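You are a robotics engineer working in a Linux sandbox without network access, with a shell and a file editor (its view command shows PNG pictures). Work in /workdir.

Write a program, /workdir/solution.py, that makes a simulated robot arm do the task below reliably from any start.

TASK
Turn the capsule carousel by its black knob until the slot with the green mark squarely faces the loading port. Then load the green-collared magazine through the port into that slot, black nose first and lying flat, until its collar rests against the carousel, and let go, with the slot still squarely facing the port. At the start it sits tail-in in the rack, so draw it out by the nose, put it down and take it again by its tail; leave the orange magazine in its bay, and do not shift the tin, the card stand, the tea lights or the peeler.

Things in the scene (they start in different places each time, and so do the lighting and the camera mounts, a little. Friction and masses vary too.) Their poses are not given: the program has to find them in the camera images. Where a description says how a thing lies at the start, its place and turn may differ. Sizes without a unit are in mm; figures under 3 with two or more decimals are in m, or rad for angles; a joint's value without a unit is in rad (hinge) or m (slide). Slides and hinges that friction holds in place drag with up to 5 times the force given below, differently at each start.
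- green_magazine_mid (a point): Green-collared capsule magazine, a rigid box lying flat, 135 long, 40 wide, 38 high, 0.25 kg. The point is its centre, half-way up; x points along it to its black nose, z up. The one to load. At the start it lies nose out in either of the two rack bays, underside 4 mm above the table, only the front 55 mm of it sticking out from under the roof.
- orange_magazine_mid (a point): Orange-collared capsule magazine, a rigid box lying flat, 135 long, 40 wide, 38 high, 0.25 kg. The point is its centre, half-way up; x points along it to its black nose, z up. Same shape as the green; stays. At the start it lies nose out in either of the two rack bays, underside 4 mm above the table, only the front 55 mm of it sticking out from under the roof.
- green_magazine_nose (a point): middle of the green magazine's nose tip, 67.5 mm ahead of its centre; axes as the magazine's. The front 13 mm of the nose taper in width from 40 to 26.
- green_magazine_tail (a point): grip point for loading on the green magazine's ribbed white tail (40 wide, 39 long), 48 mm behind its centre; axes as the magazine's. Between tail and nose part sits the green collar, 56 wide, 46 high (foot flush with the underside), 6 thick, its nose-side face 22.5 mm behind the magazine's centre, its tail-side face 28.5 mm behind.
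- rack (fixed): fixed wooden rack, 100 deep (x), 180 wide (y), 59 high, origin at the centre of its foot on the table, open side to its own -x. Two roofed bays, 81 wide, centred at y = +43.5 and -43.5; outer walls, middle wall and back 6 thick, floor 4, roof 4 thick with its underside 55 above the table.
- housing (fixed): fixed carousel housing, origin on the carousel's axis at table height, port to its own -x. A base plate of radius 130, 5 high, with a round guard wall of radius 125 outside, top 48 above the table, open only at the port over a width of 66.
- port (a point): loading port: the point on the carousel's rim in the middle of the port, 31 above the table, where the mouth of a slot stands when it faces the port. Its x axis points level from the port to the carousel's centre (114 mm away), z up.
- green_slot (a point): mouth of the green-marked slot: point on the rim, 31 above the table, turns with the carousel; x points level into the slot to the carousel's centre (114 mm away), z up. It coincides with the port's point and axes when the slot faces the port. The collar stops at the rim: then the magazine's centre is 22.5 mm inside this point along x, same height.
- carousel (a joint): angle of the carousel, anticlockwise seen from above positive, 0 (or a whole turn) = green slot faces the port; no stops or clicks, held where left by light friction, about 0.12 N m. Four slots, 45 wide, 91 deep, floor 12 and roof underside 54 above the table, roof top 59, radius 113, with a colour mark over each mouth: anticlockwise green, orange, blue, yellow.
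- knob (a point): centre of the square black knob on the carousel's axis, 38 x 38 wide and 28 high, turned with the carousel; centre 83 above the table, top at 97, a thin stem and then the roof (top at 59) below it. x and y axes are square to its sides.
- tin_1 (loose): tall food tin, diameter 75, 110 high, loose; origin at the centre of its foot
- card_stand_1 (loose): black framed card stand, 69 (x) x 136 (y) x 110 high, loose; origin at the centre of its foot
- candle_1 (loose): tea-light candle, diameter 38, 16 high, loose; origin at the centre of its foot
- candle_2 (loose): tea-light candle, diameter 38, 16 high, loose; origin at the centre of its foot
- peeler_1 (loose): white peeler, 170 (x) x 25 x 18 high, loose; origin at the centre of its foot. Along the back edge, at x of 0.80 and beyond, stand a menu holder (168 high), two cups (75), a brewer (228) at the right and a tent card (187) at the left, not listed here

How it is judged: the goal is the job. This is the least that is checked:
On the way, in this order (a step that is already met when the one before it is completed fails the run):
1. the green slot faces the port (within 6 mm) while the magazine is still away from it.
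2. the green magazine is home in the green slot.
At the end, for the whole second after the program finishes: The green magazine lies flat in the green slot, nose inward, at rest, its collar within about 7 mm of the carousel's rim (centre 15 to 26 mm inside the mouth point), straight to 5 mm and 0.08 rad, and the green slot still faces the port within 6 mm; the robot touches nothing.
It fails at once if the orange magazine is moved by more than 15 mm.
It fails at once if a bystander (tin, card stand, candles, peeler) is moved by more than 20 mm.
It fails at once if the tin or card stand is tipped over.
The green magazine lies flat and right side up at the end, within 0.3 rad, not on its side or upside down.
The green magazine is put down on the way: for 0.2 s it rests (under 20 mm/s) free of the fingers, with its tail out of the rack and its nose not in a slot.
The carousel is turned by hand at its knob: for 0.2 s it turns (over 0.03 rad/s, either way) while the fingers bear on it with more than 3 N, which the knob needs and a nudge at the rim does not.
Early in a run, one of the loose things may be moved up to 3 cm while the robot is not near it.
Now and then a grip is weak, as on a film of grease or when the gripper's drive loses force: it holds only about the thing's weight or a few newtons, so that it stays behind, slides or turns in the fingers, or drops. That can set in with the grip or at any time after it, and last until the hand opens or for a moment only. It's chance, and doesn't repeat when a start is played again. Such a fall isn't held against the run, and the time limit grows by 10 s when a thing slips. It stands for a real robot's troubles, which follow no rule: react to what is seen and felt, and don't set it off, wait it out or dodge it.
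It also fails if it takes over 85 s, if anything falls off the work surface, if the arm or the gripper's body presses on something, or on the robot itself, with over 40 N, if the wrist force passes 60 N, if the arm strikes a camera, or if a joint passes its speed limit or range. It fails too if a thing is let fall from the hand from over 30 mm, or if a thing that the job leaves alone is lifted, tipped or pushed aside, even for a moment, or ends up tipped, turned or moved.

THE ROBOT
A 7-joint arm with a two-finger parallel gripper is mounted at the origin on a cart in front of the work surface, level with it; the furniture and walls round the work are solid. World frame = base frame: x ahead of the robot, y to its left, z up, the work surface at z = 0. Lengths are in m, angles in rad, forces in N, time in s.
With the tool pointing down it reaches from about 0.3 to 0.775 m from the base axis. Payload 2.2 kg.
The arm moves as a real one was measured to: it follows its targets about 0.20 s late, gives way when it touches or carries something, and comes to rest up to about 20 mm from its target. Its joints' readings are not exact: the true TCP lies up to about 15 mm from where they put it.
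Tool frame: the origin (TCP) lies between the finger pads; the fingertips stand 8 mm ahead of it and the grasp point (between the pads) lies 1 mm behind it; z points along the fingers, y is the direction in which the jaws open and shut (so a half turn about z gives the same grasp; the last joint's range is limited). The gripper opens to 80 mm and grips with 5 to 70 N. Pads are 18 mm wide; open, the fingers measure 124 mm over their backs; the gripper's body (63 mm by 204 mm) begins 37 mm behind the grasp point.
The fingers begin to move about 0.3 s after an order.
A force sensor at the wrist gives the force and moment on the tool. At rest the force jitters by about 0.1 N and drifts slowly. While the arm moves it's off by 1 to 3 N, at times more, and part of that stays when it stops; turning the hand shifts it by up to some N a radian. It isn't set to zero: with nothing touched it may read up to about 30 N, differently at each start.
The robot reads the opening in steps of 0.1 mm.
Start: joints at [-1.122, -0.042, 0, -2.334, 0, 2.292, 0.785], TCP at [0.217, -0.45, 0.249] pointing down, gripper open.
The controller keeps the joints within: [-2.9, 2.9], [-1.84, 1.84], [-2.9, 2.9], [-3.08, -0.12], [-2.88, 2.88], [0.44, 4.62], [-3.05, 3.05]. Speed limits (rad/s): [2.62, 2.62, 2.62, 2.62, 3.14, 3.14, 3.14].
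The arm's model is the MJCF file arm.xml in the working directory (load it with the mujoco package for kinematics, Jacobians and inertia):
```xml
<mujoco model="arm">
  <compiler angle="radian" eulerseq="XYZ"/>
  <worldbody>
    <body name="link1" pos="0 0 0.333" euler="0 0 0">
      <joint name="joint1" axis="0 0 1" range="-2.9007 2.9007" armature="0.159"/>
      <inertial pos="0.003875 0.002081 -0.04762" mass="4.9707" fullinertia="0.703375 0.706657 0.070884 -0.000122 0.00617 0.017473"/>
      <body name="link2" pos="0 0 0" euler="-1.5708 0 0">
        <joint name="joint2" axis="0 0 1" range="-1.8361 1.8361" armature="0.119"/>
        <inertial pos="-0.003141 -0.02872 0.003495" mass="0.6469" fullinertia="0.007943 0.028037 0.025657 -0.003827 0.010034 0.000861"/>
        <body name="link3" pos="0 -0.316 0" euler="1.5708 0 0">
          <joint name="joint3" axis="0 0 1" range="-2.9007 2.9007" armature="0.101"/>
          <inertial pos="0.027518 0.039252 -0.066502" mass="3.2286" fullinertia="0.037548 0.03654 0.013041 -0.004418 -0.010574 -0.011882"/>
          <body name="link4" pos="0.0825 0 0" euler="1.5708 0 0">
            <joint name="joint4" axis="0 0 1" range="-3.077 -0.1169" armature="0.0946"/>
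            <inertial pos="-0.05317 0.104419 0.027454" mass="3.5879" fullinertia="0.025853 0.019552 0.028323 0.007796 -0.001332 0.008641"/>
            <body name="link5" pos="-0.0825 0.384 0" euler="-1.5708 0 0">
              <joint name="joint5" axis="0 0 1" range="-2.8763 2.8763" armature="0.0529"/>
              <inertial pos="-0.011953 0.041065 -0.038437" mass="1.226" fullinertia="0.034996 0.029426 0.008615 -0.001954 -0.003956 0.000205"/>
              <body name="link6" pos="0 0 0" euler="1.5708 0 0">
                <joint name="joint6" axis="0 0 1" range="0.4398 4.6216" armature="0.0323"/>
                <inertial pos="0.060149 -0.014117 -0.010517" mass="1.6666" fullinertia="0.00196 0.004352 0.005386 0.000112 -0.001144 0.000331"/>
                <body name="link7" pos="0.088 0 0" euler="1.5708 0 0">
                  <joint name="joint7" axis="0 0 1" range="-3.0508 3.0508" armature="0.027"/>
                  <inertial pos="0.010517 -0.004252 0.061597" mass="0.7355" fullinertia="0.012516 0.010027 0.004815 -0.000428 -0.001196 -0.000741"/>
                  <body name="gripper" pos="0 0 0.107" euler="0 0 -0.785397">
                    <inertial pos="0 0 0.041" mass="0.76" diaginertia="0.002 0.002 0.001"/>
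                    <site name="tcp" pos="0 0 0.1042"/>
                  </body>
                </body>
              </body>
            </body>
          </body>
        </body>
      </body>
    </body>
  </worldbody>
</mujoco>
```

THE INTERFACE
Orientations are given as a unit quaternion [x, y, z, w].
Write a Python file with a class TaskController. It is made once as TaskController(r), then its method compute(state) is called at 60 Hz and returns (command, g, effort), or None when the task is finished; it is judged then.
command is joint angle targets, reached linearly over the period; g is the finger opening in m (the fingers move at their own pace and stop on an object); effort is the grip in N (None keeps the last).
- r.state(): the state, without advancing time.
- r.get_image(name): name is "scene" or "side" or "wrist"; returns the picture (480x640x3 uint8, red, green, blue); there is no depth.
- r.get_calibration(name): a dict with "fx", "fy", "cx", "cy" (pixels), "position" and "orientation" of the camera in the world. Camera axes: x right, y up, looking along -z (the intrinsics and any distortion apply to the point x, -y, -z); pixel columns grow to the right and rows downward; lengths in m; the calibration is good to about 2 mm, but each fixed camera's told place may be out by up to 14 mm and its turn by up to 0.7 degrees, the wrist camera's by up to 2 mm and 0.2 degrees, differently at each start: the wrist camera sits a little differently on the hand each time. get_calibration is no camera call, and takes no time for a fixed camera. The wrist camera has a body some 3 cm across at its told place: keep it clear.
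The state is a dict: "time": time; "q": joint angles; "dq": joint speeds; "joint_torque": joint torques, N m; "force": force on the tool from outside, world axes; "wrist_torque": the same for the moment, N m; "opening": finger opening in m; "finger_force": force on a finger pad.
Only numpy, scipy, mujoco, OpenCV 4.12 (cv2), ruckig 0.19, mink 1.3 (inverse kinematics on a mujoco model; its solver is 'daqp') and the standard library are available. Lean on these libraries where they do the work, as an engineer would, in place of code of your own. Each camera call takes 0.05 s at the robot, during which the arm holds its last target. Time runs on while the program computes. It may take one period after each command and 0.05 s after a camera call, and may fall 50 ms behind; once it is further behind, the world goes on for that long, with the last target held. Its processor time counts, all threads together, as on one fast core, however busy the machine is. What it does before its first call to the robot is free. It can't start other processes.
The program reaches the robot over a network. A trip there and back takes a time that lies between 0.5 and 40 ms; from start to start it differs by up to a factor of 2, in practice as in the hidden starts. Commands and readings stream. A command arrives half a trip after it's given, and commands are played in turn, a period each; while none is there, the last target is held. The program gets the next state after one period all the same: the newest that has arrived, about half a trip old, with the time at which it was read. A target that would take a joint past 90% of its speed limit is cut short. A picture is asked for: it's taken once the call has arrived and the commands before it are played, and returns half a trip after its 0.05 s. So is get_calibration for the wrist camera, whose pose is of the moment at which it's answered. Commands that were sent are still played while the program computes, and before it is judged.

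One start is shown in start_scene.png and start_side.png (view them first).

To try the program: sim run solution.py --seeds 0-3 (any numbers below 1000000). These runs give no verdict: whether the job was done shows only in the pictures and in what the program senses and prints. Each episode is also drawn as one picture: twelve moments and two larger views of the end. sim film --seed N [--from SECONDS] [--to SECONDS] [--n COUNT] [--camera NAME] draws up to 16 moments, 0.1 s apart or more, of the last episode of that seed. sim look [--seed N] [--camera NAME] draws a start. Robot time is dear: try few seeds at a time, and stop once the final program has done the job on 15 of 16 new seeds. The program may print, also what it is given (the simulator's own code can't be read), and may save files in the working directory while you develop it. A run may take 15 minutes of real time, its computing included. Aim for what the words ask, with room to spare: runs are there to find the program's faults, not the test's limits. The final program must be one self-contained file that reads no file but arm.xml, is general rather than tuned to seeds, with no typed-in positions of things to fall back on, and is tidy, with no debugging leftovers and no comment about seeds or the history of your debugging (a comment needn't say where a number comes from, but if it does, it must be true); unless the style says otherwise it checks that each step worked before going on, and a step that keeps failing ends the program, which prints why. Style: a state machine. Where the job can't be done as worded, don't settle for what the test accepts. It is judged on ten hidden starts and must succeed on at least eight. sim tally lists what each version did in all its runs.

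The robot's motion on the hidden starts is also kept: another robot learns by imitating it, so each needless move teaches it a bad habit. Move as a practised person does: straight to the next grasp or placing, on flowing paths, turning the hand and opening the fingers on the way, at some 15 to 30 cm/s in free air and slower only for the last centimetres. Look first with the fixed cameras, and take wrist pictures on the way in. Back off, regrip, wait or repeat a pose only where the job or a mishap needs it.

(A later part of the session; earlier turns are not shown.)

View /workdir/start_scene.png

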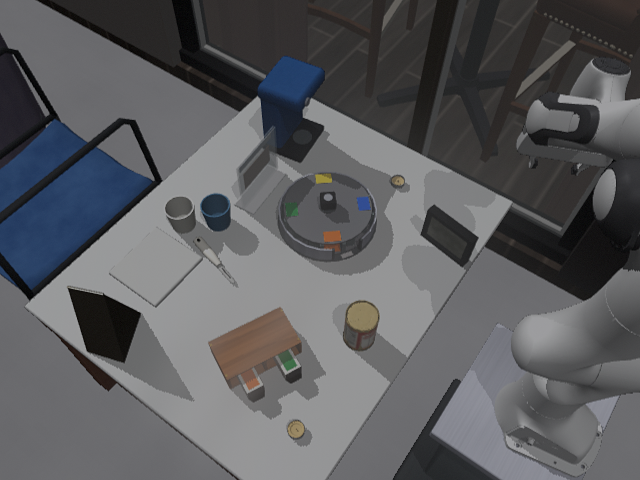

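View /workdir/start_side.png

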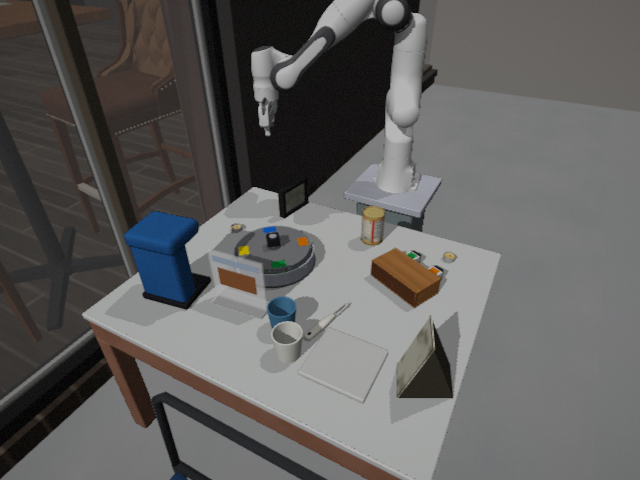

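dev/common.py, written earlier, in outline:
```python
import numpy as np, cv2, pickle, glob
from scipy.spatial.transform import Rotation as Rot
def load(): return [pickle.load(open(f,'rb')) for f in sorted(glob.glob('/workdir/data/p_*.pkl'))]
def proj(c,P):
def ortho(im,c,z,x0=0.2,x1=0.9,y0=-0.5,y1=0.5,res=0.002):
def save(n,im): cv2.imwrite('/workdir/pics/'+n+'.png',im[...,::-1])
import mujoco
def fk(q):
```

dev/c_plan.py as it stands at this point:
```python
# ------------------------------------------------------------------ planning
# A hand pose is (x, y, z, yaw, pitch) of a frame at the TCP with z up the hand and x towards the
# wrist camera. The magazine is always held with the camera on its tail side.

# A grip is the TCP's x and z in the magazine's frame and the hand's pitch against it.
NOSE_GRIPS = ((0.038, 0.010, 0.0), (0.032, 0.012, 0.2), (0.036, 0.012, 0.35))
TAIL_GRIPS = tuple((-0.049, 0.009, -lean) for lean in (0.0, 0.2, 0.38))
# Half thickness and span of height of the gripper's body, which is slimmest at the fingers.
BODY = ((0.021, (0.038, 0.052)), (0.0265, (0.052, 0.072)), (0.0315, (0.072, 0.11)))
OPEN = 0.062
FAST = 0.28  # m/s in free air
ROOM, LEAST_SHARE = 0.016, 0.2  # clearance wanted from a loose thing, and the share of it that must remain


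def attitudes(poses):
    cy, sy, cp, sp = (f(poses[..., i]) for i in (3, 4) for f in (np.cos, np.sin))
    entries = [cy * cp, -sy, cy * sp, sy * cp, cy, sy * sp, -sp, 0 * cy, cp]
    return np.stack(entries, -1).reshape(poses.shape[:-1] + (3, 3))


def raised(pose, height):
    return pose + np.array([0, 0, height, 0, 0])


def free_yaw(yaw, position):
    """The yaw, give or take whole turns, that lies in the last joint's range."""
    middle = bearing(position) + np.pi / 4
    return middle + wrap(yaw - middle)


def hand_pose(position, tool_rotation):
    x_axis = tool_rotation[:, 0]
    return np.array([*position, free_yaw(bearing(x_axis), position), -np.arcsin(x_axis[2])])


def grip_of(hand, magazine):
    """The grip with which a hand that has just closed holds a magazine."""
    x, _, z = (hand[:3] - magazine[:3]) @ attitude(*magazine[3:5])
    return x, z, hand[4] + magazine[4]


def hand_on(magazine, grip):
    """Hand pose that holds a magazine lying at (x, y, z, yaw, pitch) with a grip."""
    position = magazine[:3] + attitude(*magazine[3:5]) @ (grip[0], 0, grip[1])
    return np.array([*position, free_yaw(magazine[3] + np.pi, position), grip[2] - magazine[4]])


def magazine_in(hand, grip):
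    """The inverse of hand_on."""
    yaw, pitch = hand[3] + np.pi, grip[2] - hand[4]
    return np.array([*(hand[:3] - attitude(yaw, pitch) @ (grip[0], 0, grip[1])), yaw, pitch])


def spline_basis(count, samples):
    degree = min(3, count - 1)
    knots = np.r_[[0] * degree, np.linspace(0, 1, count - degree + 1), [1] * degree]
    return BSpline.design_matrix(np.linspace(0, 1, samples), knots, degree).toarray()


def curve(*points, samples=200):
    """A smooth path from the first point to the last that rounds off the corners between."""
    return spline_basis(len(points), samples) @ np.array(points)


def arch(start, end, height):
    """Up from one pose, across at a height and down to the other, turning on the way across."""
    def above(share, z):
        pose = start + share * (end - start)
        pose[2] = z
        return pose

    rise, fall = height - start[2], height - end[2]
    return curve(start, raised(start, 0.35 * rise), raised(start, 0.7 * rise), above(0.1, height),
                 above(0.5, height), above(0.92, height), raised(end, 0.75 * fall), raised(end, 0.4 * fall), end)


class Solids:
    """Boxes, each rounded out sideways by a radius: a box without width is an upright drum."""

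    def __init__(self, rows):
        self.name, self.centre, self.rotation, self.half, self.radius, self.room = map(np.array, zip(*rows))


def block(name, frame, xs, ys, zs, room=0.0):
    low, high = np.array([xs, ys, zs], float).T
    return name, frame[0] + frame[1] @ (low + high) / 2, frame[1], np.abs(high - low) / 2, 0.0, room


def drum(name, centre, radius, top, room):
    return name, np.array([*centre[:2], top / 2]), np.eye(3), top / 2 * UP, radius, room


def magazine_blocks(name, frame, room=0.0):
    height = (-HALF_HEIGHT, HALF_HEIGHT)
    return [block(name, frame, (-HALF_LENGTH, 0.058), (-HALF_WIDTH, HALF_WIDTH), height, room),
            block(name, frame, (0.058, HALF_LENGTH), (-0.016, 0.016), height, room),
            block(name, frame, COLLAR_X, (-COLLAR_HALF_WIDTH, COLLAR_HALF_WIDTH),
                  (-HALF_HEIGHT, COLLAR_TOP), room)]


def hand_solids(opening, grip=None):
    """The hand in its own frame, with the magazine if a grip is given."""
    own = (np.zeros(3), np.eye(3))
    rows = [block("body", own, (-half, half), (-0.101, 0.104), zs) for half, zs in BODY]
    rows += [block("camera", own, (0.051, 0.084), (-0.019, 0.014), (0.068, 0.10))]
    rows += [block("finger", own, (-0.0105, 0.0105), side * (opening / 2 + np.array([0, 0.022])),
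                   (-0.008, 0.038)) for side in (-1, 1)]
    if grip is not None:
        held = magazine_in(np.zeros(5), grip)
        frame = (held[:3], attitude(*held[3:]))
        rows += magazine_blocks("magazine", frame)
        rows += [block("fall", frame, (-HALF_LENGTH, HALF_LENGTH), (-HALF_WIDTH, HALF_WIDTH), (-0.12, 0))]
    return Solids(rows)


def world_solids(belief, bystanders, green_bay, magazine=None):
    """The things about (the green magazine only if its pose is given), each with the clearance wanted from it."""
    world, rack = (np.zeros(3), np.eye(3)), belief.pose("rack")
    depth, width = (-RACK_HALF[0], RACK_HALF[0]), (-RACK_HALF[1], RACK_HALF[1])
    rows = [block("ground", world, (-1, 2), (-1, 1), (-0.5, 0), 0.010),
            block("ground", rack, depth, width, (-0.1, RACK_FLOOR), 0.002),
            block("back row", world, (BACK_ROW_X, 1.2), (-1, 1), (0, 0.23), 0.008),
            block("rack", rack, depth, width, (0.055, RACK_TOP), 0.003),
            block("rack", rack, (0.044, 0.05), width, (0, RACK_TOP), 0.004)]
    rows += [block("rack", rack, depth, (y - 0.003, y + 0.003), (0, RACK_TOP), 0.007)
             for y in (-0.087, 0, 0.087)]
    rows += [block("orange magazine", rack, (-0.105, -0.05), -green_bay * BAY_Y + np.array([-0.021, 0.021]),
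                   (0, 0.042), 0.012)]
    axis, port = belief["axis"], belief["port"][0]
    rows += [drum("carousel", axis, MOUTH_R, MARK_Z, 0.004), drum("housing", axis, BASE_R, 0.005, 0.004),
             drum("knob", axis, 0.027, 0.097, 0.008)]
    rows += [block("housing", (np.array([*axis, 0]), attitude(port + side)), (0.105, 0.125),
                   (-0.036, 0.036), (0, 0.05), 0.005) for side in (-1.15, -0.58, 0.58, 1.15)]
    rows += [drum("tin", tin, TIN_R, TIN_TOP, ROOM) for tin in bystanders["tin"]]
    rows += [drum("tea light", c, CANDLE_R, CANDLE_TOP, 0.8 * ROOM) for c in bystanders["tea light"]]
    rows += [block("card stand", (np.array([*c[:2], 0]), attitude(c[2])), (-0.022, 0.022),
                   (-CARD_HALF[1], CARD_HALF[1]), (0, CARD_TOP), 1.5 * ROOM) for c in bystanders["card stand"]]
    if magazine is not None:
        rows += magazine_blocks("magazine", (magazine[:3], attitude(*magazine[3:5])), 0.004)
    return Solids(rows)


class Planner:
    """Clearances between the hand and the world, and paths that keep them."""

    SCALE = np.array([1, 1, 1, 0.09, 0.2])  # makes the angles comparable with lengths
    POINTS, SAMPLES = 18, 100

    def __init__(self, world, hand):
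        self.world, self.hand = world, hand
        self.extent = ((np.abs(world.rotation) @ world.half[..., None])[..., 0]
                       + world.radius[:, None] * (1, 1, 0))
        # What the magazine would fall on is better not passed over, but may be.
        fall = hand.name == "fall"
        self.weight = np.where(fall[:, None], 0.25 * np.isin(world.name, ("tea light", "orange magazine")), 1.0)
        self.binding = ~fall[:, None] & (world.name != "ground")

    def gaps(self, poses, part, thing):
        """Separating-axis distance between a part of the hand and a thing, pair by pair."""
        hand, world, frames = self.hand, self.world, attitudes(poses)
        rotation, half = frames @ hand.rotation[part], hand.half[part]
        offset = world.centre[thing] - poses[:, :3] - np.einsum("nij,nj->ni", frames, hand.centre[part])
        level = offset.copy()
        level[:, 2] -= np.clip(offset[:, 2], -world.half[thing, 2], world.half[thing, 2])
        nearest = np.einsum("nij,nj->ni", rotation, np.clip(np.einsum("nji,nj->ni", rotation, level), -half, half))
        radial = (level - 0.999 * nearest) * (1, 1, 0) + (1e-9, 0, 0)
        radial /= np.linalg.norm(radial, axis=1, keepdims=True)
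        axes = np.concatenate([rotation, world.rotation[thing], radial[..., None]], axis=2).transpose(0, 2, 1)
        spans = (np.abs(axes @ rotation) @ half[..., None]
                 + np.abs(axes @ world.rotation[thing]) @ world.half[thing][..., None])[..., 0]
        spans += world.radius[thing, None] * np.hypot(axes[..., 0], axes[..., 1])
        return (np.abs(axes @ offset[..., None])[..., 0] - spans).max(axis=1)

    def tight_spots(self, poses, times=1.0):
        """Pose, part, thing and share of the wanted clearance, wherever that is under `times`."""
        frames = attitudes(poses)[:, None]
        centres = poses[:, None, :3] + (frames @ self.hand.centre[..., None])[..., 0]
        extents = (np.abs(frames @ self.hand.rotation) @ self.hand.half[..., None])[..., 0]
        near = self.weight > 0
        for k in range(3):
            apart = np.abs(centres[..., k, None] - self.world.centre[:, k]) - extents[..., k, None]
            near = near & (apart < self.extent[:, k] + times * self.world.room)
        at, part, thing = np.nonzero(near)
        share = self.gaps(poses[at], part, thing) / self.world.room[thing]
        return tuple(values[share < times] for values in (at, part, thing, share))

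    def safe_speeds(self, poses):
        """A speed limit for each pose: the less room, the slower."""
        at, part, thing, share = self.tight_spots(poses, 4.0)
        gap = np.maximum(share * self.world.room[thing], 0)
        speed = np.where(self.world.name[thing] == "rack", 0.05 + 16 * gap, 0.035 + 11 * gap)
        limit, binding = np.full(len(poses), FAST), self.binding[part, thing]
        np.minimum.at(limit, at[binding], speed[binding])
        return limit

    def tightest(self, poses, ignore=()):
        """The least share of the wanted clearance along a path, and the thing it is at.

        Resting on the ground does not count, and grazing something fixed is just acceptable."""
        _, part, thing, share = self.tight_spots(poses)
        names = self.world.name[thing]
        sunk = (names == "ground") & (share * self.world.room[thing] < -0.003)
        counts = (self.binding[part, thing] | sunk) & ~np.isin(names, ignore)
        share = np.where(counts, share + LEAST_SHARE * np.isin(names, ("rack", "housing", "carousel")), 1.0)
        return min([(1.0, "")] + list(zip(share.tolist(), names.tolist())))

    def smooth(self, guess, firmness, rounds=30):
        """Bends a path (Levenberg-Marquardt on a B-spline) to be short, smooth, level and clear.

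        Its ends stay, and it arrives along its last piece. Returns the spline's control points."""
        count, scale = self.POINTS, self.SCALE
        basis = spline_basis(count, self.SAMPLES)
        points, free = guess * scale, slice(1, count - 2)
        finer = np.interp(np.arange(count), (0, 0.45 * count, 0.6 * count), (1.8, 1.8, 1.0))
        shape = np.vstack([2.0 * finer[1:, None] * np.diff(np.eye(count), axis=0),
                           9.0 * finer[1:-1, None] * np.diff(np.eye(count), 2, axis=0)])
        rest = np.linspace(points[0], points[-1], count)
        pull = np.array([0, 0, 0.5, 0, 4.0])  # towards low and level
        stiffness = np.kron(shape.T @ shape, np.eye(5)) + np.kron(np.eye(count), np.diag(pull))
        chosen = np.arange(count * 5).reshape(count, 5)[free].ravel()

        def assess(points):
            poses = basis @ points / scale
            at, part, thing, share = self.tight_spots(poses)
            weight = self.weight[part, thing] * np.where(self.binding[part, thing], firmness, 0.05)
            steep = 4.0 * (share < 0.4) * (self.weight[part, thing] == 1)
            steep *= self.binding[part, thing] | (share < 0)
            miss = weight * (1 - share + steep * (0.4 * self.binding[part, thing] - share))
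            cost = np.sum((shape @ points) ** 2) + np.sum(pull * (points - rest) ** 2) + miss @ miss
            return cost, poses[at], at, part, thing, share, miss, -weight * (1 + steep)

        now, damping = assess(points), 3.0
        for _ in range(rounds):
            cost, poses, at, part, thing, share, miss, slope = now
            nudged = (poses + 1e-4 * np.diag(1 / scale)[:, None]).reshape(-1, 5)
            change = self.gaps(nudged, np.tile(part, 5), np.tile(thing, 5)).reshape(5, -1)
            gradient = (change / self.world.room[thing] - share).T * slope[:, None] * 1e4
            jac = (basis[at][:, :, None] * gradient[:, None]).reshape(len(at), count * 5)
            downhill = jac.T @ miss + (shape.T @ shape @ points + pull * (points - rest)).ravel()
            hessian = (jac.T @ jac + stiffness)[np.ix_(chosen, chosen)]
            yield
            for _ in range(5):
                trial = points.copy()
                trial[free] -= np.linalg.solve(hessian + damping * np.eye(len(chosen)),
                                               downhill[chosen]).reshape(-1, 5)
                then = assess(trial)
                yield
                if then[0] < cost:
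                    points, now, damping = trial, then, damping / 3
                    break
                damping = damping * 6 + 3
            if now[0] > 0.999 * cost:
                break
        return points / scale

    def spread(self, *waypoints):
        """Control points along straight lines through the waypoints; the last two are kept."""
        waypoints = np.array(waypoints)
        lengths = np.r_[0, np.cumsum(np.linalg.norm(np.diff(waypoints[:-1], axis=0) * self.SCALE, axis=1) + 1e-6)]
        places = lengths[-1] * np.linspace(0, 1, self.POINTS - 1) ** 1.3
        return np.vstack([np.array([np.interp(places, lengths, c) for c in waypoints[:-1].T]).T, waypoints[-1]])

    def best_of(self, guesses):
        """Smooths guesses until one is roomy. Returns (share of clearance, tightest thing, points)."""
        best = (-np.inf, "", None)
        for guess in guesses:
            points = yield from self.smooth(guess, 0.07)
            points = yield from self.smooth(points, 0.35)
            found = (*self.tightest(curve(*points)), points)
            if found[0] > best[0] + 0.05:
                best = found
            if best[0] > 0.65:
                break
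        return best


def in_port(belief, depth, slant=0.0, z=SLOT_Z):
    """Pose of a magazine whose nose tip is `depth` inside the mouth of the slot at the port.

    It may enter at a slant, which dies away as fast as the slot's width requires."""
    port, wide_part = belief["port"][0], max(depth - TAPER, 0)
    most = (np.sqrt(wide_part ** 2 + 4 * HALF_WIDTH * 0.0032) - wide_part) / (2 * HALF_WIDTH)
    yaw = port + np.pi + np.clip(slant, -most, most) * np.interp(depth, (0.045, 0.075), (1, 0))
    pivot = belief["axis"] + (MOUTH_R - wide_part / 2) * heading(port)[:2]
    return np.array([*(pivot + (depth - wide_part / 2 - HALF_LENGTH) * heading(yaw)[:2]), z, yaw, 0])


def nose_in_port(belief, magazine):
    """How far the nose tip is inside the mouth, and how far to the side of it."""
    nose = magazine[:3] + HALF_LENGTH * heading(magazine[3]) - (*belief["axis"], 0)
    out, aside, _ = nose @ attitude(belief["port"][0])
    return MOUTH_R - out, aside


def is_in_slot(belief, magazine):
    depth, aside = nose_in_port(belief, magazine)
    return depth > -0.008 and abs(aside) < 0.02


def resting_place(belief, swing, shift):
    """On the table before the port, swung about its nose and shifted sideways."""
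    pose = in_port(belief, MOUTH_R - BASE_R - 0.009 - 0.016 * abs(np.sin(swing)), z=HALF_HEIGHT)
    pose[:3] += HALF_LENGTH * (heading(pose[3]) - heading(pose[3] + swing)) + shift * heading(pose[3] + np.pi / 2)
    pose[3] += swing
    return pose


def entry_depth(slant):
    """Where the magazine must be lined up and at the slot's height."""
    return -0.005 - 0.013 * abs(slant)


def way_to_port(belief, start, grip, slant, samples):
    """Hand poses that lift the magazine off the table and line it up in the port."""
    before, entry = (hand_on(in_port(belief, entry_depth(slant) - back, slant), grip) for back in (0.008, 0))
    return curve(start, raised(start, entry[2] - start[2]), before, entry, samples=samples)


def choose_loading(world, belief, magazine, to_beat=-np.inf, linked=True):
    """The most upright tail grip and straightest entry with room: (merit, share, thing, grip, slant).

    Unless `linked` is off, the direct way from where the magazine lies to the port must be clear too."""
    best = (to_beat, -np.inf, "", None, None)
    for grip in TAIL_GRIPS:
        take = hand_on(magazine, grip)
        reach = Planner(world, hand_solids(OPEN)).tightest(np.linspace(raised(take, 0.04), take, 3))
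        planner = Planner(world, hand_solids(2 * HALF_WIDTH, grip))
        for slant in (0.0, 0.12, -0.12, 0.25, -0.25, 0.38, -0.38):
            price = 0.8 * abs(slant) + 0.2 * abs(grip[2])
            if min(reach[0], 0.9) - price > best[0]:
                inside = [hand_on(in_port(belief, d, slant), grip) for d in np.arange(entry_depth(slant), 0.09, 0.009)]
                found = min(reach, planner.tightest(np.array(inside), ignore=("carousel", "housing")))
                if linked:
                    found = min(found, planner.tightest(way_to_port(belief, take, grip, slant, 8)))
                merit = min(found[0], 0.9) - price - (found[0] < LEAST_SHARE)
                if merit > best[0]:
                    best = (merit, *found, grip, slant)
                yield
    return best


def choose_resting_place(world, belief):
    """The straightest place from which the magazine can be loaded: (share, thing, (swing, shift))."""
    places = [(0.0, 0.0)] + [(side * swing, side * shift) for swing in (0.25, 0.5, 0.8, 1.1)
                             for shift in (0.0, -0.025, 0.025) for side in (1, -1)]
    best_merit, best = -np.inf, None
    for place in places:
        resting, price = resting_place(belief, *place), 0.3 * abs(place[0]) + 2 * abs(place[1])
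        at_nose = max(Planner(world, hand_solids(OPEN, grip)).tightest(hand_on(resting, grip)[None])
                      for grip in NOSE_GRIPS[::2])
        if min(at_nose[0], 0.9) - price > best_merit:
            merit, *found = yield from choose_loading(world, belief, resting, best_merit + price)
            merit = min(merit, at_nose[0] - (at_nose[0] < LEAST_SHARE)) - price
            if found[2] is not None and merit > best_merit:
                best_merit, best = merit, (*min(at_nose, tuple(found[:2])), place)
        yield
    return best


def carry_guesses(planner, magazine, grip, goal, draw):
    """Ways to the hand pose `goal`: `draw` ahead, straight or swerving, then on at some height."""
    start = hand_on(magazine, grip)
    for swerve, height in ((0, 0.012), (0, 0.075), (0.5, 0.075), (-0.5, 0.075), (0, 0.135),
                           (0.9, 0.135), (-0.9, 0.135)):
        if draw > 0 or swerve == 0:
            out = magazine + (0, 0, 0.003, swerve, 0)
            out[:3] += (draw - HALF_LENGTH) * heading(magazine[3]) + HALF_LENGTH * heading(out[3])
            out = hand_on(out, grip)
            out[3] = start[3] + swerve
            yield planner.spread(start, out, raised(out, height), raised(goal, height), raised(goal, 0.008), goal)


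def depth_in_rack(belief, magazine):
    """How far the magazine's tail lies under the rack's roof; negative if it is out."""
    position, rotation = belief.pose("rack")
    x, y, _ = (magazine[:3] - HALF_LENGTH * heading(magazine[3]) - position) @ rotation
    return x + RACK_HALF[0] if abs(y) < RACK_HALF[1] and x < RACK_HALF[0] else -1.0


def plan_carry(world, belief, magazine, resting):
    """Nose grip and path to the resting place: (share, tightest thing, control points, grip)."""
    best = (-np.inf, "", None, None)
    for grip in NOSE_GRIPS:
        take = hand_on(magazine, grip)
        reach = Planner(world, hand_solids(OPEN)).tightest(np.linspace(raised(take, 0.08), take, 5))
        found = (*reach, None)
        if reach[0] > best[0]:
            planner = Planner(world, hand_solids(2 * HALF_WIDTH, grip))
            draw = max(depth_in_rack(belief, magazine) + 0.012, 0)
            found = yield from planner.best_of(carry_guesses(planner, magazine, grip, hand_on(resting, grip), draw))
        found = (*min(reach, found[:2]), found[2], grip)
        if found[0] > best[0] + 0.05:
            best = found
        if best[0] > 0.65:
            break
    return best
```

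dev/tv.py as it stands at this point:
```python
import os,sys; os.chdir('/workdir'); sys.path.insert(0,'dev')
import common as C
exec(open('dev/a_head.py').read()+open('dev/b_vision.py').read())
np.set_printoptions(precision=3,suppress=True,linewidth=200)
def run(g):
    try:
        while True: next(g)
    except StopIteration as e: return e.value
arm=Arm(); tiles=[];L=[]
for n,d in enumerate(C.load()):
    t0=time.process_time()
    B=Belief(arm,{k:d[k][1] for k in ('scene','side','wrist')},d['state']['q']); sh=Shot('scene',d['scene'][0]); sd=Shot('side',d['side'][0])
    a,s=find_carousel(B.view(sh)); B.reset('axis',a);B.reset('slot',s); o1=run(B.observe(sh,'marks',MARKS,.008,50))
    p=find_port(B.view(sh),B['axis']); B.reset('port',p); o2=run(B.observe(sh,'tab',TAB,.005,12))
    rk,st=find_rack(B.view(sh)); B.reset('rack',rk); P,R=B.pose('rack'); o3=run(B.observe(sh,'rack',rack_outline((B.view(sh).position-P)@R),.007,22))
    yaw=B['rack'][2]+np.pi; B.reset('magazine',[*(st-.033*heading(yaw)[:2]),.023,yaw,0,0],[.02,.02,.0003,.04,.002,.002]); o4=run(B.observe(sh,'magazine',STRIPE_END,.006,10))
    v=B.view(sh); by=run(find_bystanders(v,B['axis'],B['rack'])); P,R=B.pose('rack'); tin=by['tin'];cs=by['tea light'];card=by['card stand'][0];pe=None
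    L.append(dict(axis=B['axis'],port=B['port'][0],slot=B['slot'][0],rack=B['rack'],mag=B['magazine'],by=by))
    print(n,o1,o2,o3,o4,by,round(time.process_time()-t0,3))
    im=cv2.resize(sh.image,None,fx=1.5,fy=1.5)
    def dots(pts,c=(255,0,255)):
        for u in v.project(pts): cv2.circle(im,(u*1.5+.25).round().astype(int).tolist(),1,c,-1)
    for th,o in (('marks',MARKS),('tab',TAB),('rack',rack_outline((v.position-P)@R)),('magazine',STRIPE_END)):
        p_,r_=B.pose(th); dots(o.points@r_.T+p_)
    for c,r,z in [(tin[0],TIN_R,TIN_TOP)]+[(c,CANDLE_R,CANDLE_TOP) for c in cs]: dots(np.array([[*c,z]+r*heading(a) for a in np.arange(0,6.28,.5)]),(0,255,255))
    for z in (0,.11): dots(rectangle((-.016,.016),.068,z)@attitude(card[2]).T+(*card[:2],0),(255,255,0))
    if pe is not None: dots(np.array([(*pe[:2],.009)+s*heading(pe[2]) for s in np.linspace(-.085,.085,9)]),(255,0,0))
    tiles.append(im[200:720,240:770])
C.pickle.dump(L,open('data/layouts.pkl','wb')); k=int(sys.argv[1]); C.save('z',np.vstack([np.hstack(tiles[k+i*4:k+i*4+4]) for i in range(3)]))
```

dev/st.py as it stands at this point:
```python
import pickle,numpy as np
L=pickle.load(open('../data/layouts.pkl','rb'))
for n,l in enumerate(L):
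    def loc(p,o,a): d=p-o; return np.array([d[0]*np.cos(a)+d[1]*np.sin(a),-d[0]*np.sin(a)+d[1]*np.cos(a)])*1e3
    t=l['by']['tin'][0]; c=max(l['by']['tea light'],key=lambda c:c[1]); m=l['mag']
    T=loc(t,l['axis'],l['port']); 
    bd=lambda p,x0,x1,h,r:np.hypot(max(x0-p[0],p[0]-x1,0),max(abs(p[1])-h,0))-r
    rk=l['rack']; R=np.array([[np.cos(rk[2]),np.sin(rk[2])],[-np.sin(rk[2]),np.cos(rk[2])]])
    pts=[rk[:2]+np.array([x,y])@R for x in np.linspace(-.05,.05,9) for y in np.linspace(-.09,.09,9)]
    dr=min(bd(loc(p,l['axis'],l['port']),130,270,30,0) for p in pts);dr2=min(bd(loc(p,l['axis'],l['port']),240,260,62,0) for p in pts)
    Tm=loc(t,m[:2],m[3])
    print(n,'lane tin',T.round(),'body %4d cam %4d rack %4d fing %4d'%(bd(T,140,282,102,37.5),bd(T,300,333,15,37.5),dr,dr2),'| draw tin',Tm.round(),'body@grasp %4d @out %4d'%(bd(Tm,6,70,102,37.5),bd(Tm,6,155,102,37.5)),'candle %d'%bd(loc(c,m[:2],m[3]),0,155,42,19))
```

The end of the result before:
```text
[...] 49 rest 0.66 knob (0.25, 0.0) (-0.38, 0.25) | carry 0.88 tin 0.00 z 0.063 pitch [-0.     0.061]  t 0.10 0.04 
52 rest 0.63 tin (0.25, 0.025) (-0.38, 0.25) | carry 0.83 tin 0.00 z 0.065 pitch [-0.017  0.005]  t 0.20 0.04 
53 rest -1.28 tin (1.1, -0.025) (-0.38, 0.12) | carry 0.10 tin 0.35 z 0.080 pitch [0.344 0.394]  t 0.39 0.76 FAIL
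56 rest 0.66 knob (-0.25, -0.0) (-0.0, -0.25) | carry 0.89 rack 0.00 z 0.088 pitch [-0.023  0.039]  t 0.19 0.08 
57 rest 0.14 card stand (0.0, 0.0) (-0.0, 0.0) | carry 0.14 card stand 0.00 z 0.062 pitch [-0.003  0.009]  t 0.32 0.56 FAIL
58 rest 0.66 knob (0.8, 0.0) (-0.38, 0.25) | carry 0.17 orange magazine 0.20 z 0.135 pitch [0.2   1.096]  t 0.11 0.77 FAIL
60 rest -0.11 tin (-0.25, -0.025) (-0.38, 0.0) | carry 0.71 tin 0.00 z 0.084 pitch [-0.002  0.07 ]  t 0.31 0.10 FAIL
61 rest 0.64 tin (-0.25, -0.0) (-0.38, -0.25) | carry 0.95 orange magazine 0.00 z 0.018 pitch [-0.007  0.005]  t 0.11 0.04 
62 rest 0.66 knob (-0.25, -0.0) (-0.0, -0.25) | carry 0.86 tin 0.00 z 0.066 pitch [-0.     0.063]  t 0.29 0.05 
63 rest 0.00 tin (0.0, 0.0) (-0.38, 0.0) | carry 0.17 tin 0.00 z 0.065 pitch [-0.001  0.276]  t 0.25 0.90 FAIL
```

```bash
cd /workdir/dev; sed -i 's/ignore=("carousel", "housing")/ignore=CAROUSEL/; s/^OPEN = 0.062/CAROUSEL = ("carousel", "housing", "knob")\nOPEN = 0.062/' c_plan.py;  python tp.py | awk '$3<0.6 || /FAIL/ || /carry (-|0\.[0-5])/ || !/\(0.0, 0.0\) \(-0.[0-9]*, 0.0\)/' | cut -c1-140
```

```text
2 rest -1.80 tin (-0.25, -0.025) (-0.2, 0.0) | carry -1.80 tin 0.00 z 0.060 pitch [-0.036  0.011]  t 0.37 0.64 FAIL
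3 rest -1.41 card stand (0.0, 0.0) (-0.0, 0.0) | carry -1.41 card stand 0.00 z 0.368 pitch [-0.087  0.074]  t 0.47 0.78 FAIL
7 rest 0.95 tin (-0.25, -0.0) (-0.0, 0.0) | carry 0.67 tin 0.00 z 0.026 pitch [-0.004  0.012]  t 0.02 0.03 
11 rest 0.45 tin (1.1, 0.025) (-0.38, 0.12) | carry 0.63 rack 0.20 z 0.102 pitch [0.199 0.817]  t 0.17 0.79 
12 rest 0.91 tin (-0.25, -0.0) (-0.0, -0.25) | carry 0.95 orange magazine 0.00 z 0.018 pitch [-0.001  0.005]  t 0.07 0.03 
13 rest 1.00  (0.25, -0.025) (-0.38, 0.0) | carry 0.76 orange magazine 0.20 z 0.081 pitch [0.179 0.337]  t 0.05 0.33 
14 rest 1.00  (0.0, 0.0) (-0.0, 0.0) | carry -0.93 tin 0.35 z 0.083 pitch [0.317 0.412]  t 0.02 0.76 FAIL
15 rest 0.96 tin (0.8, 0.0) (-0.0, 0.0) | carry 0.85 tin 0.00 z 0.076 pitch [-0.002  0.508]  t 0.05 0.06 
16 rest 1.00  (0.0, 0.0) (-0.0, 0.0) | carry 0.45 rack 0.20 z 0.082 pitch [0.149 0.311]  t 0.02 0.53 
19 rest 0.50 rack (0.0, 0.0) (-0.2, 0.0) | carry 0.88 tin 0.00 z 0.065 pitch [-0.009  0.006]  t 0.04 0.06 
21 rest 0.42 tin (0.0, 0.0) (-0.38, 0.0) | carry 0.85 tin 0.00 z 0.069 pitch [-0.     0.063]  t 0.11 0.05 
22 rest 0.48 card stand (0.0, 0.0) (-0.0, 0.0) | carry 0.57 card stand 0.35 z 0.084 pitch [0.35  0.431]  t 0.15 0.84 
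28 rest 0.87 tin (0.25, 0.025) (-0.2, 0.0) | carry 0.87 tin 0.00 z 0.062 pitch [-0.     0.142]  t 0.03 0.05 
29 rest 0.85 tin (-0.25, -0.025) (-0.38, -0.12) | carry 0.84 tin 0.00 z 0.070 pitch [-0.     0.371]  t 0.13 0.05 
32 rest -0.36 tin (-0.25, 0.025) (-0.38, -0.38) | carry 0.64 tin 0.00 z 0.018 pitch [-0.007  0.006]  t 0.36 0.75 FAIL
35 rest -1.88 tin (0.0, 0.0) (-0.0, 0.0) | carry -1.81 tin 0.00 z 0.261 pitch [-0.245  0.054]  t 0.46 0.56 FAIL
40 rest 0.30 tin (0.25, 0.025) (-0.38, 0.0) | carry 0.86 tin 0.00 z 0.065 pitch [-0.005  0.01 ]  t 0.20 0.08 
41 rest 0.91 tin (-0.8, -0.025) (-0.38, 0.0) | carry 0.85 tin 0.00 z 0.069 pitch [-0.     0.061]  t 0.07 0.05 
42 rest 0.40 card stand (-0.25, -0.0) (-0.38, -0.12) | carry 0.50 card stand 0.00 z 0.086 pitch [-0.007  0.271]  t 0.25 0.82 
44 rest 0.03 card stand (0.0, 0.0) (-0.0, 0.0) | carry 0.03 card stand 0.00 z 0.063 pitch [-0.     0.033]  t 0.34 0.64 FAIL
45 rest 0.00 tin (-0.25, -0.025) (-0.38, 0.0) | carry 0.47 tin 0.00 z 0.067 pitch [-0.02  0.01]  t 0.32 0.76 FAIL
46 rest 0.89 card stand (-0.25, -0.0) (-0.38, -0.12) | carry 0.97 tin 0.00 z 0.070 pitch [-0.033  0.002]  t 0.05 0.09 
47 rest 0.50 rack (0.25, 0.025) (-0.2, 0.0) | carry 0.86 tin 0.00 z 0.066 pitch [-0.006  0.01 ]  t 0.09 0.07 
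48 rest 0.50 tin (-0.8, -0.025) (-0.38, 0.0) | carry 0.70 tin 0.00 z 0.080 pitch [-0.018  0.017]  t 0.23 0.05 
49 rest 0.93 tin (0.25, 0.0) (-0.38, 0.0) | carry 0.88 tin 0.00 z 0.063 pitch [-0.     0.061]  t 0.04 0.04 
52 rest 0.63 tin (0.25, 0.025) (-0.38, 0.0) | carry 0.83 tin 0.00 z 0.065 pitch [-0.017  0.005]  t 0.15 0.04 
53 rest -1.28 tin (1.1, -0.025) (-0.38, 0.12) | carry 0.10 tin 0.35 z 0.080 pitch [0.344 0.394]  t 0.40 0.77 FAIL
57 rest 0.14 card stand (0.0, 0.0) (-0.0, 0.0) | carry 0.14 card stand 0.00 z 0.062 pitch [-0.003  0.009]  t 0.33 0.56 FAIL
58 rest 0.63 tin (0.8, 0.0) (-0.38, 0.0) | carry 0.17 orange magazine 0.20 z 0.135 pitch [0.2   1.096]  t 0.10 0.78 FAIL
59 rest 1.00  (-0.25, -0.025) (-0.38, 0.0) | carry 0.91 orange magazine 0.00 z 0.025 pitch [-0.002  0.004]  t 0.04 0.04 
60 rest -0.11 tin (-0.25, -0.025) (-0.38, 0.0) | carry 0.71 tin 0.00 z 0.084 pitch [-0.002  0.07 ]  t 0.32 0.10 FAIL
61 rest 1.00  (-0.25, 0.025) (-0.38, 0.0) | carry 0.95 orange magazine 0.00 z 0.018 pitch [-0.003  0.005]  t 0.04 0.03 
63 rest 0.00 tin (0.0, 0.0) (-0.38, 0.0) | carry 0.17 tin 0.00 z 0.065 pitch [-0.001  0.276]  t 0.24 0.92 FAIL
```

```bash
cd /workdir/dev; sed -i 's/for back in (0.008, 0))/for back in (0.003, 0))/' c_plan.py; cat > card.py <<'E'
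import os,sys; os.chdir('/workdir'); sys.path.insert(0,'dev')
import common as C
exec(open('dev/a_head.py').read()+open('dev/b_vision.py').read())
L=C.pickle.load(open('data/layouts.pkl','rb')); D=C.load(); arm=Arm(); T=[]
for n in (3,44,57,42):
    d=D[n]; B=Belief(arm,{k:d[k][1] for k in ('scene','side','wrist')},d['state']['q']); c=L[n]['by']['card stand'][0]; row=[]
    B.reset('axis',L[n]['axis']);B.reset('slot',L[n]['slot'])
    for cam in('scene','side'):
        sh=Shot(cam,d[cam][0]); r=find_carousel(B.view(sh))
        for _ in B.observe(sh,'marks',MARKS,.008,30,hint=r[0]-B['axis']): pass
    c=find_card_stand(B.view(Shot('scene',d['scene'][0])))
    try:
        while 1: next(c)
    except StopIteration as e: c=e.value
    for cam in('scene','side'):
        v=B.view(Shot(cam,d[cam][0])); P=v.project(box_corners(c,CARD_HALF,CARD_TOP)); u=P.mean(0).astype(int)-40
        im=np.clip(cv2.resize(v.image[u[1]:u[1]+80,u[0]:u[0]+80],None,fx=6,fy=6,interpolation=cv2.INTER_CUBIC)*1.8,0,255).astype(np.uint8); P=((P-u+.5)*6).astype(np.int32)
        cv2.polylines(im,[P[:4],P[4:]],True,(255,0,255)); row.append(im)
    T.append(np.vstack(row))
C.save('z',np.hstack(T))
E
python card.py
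```

View /workdir/pics/z.png

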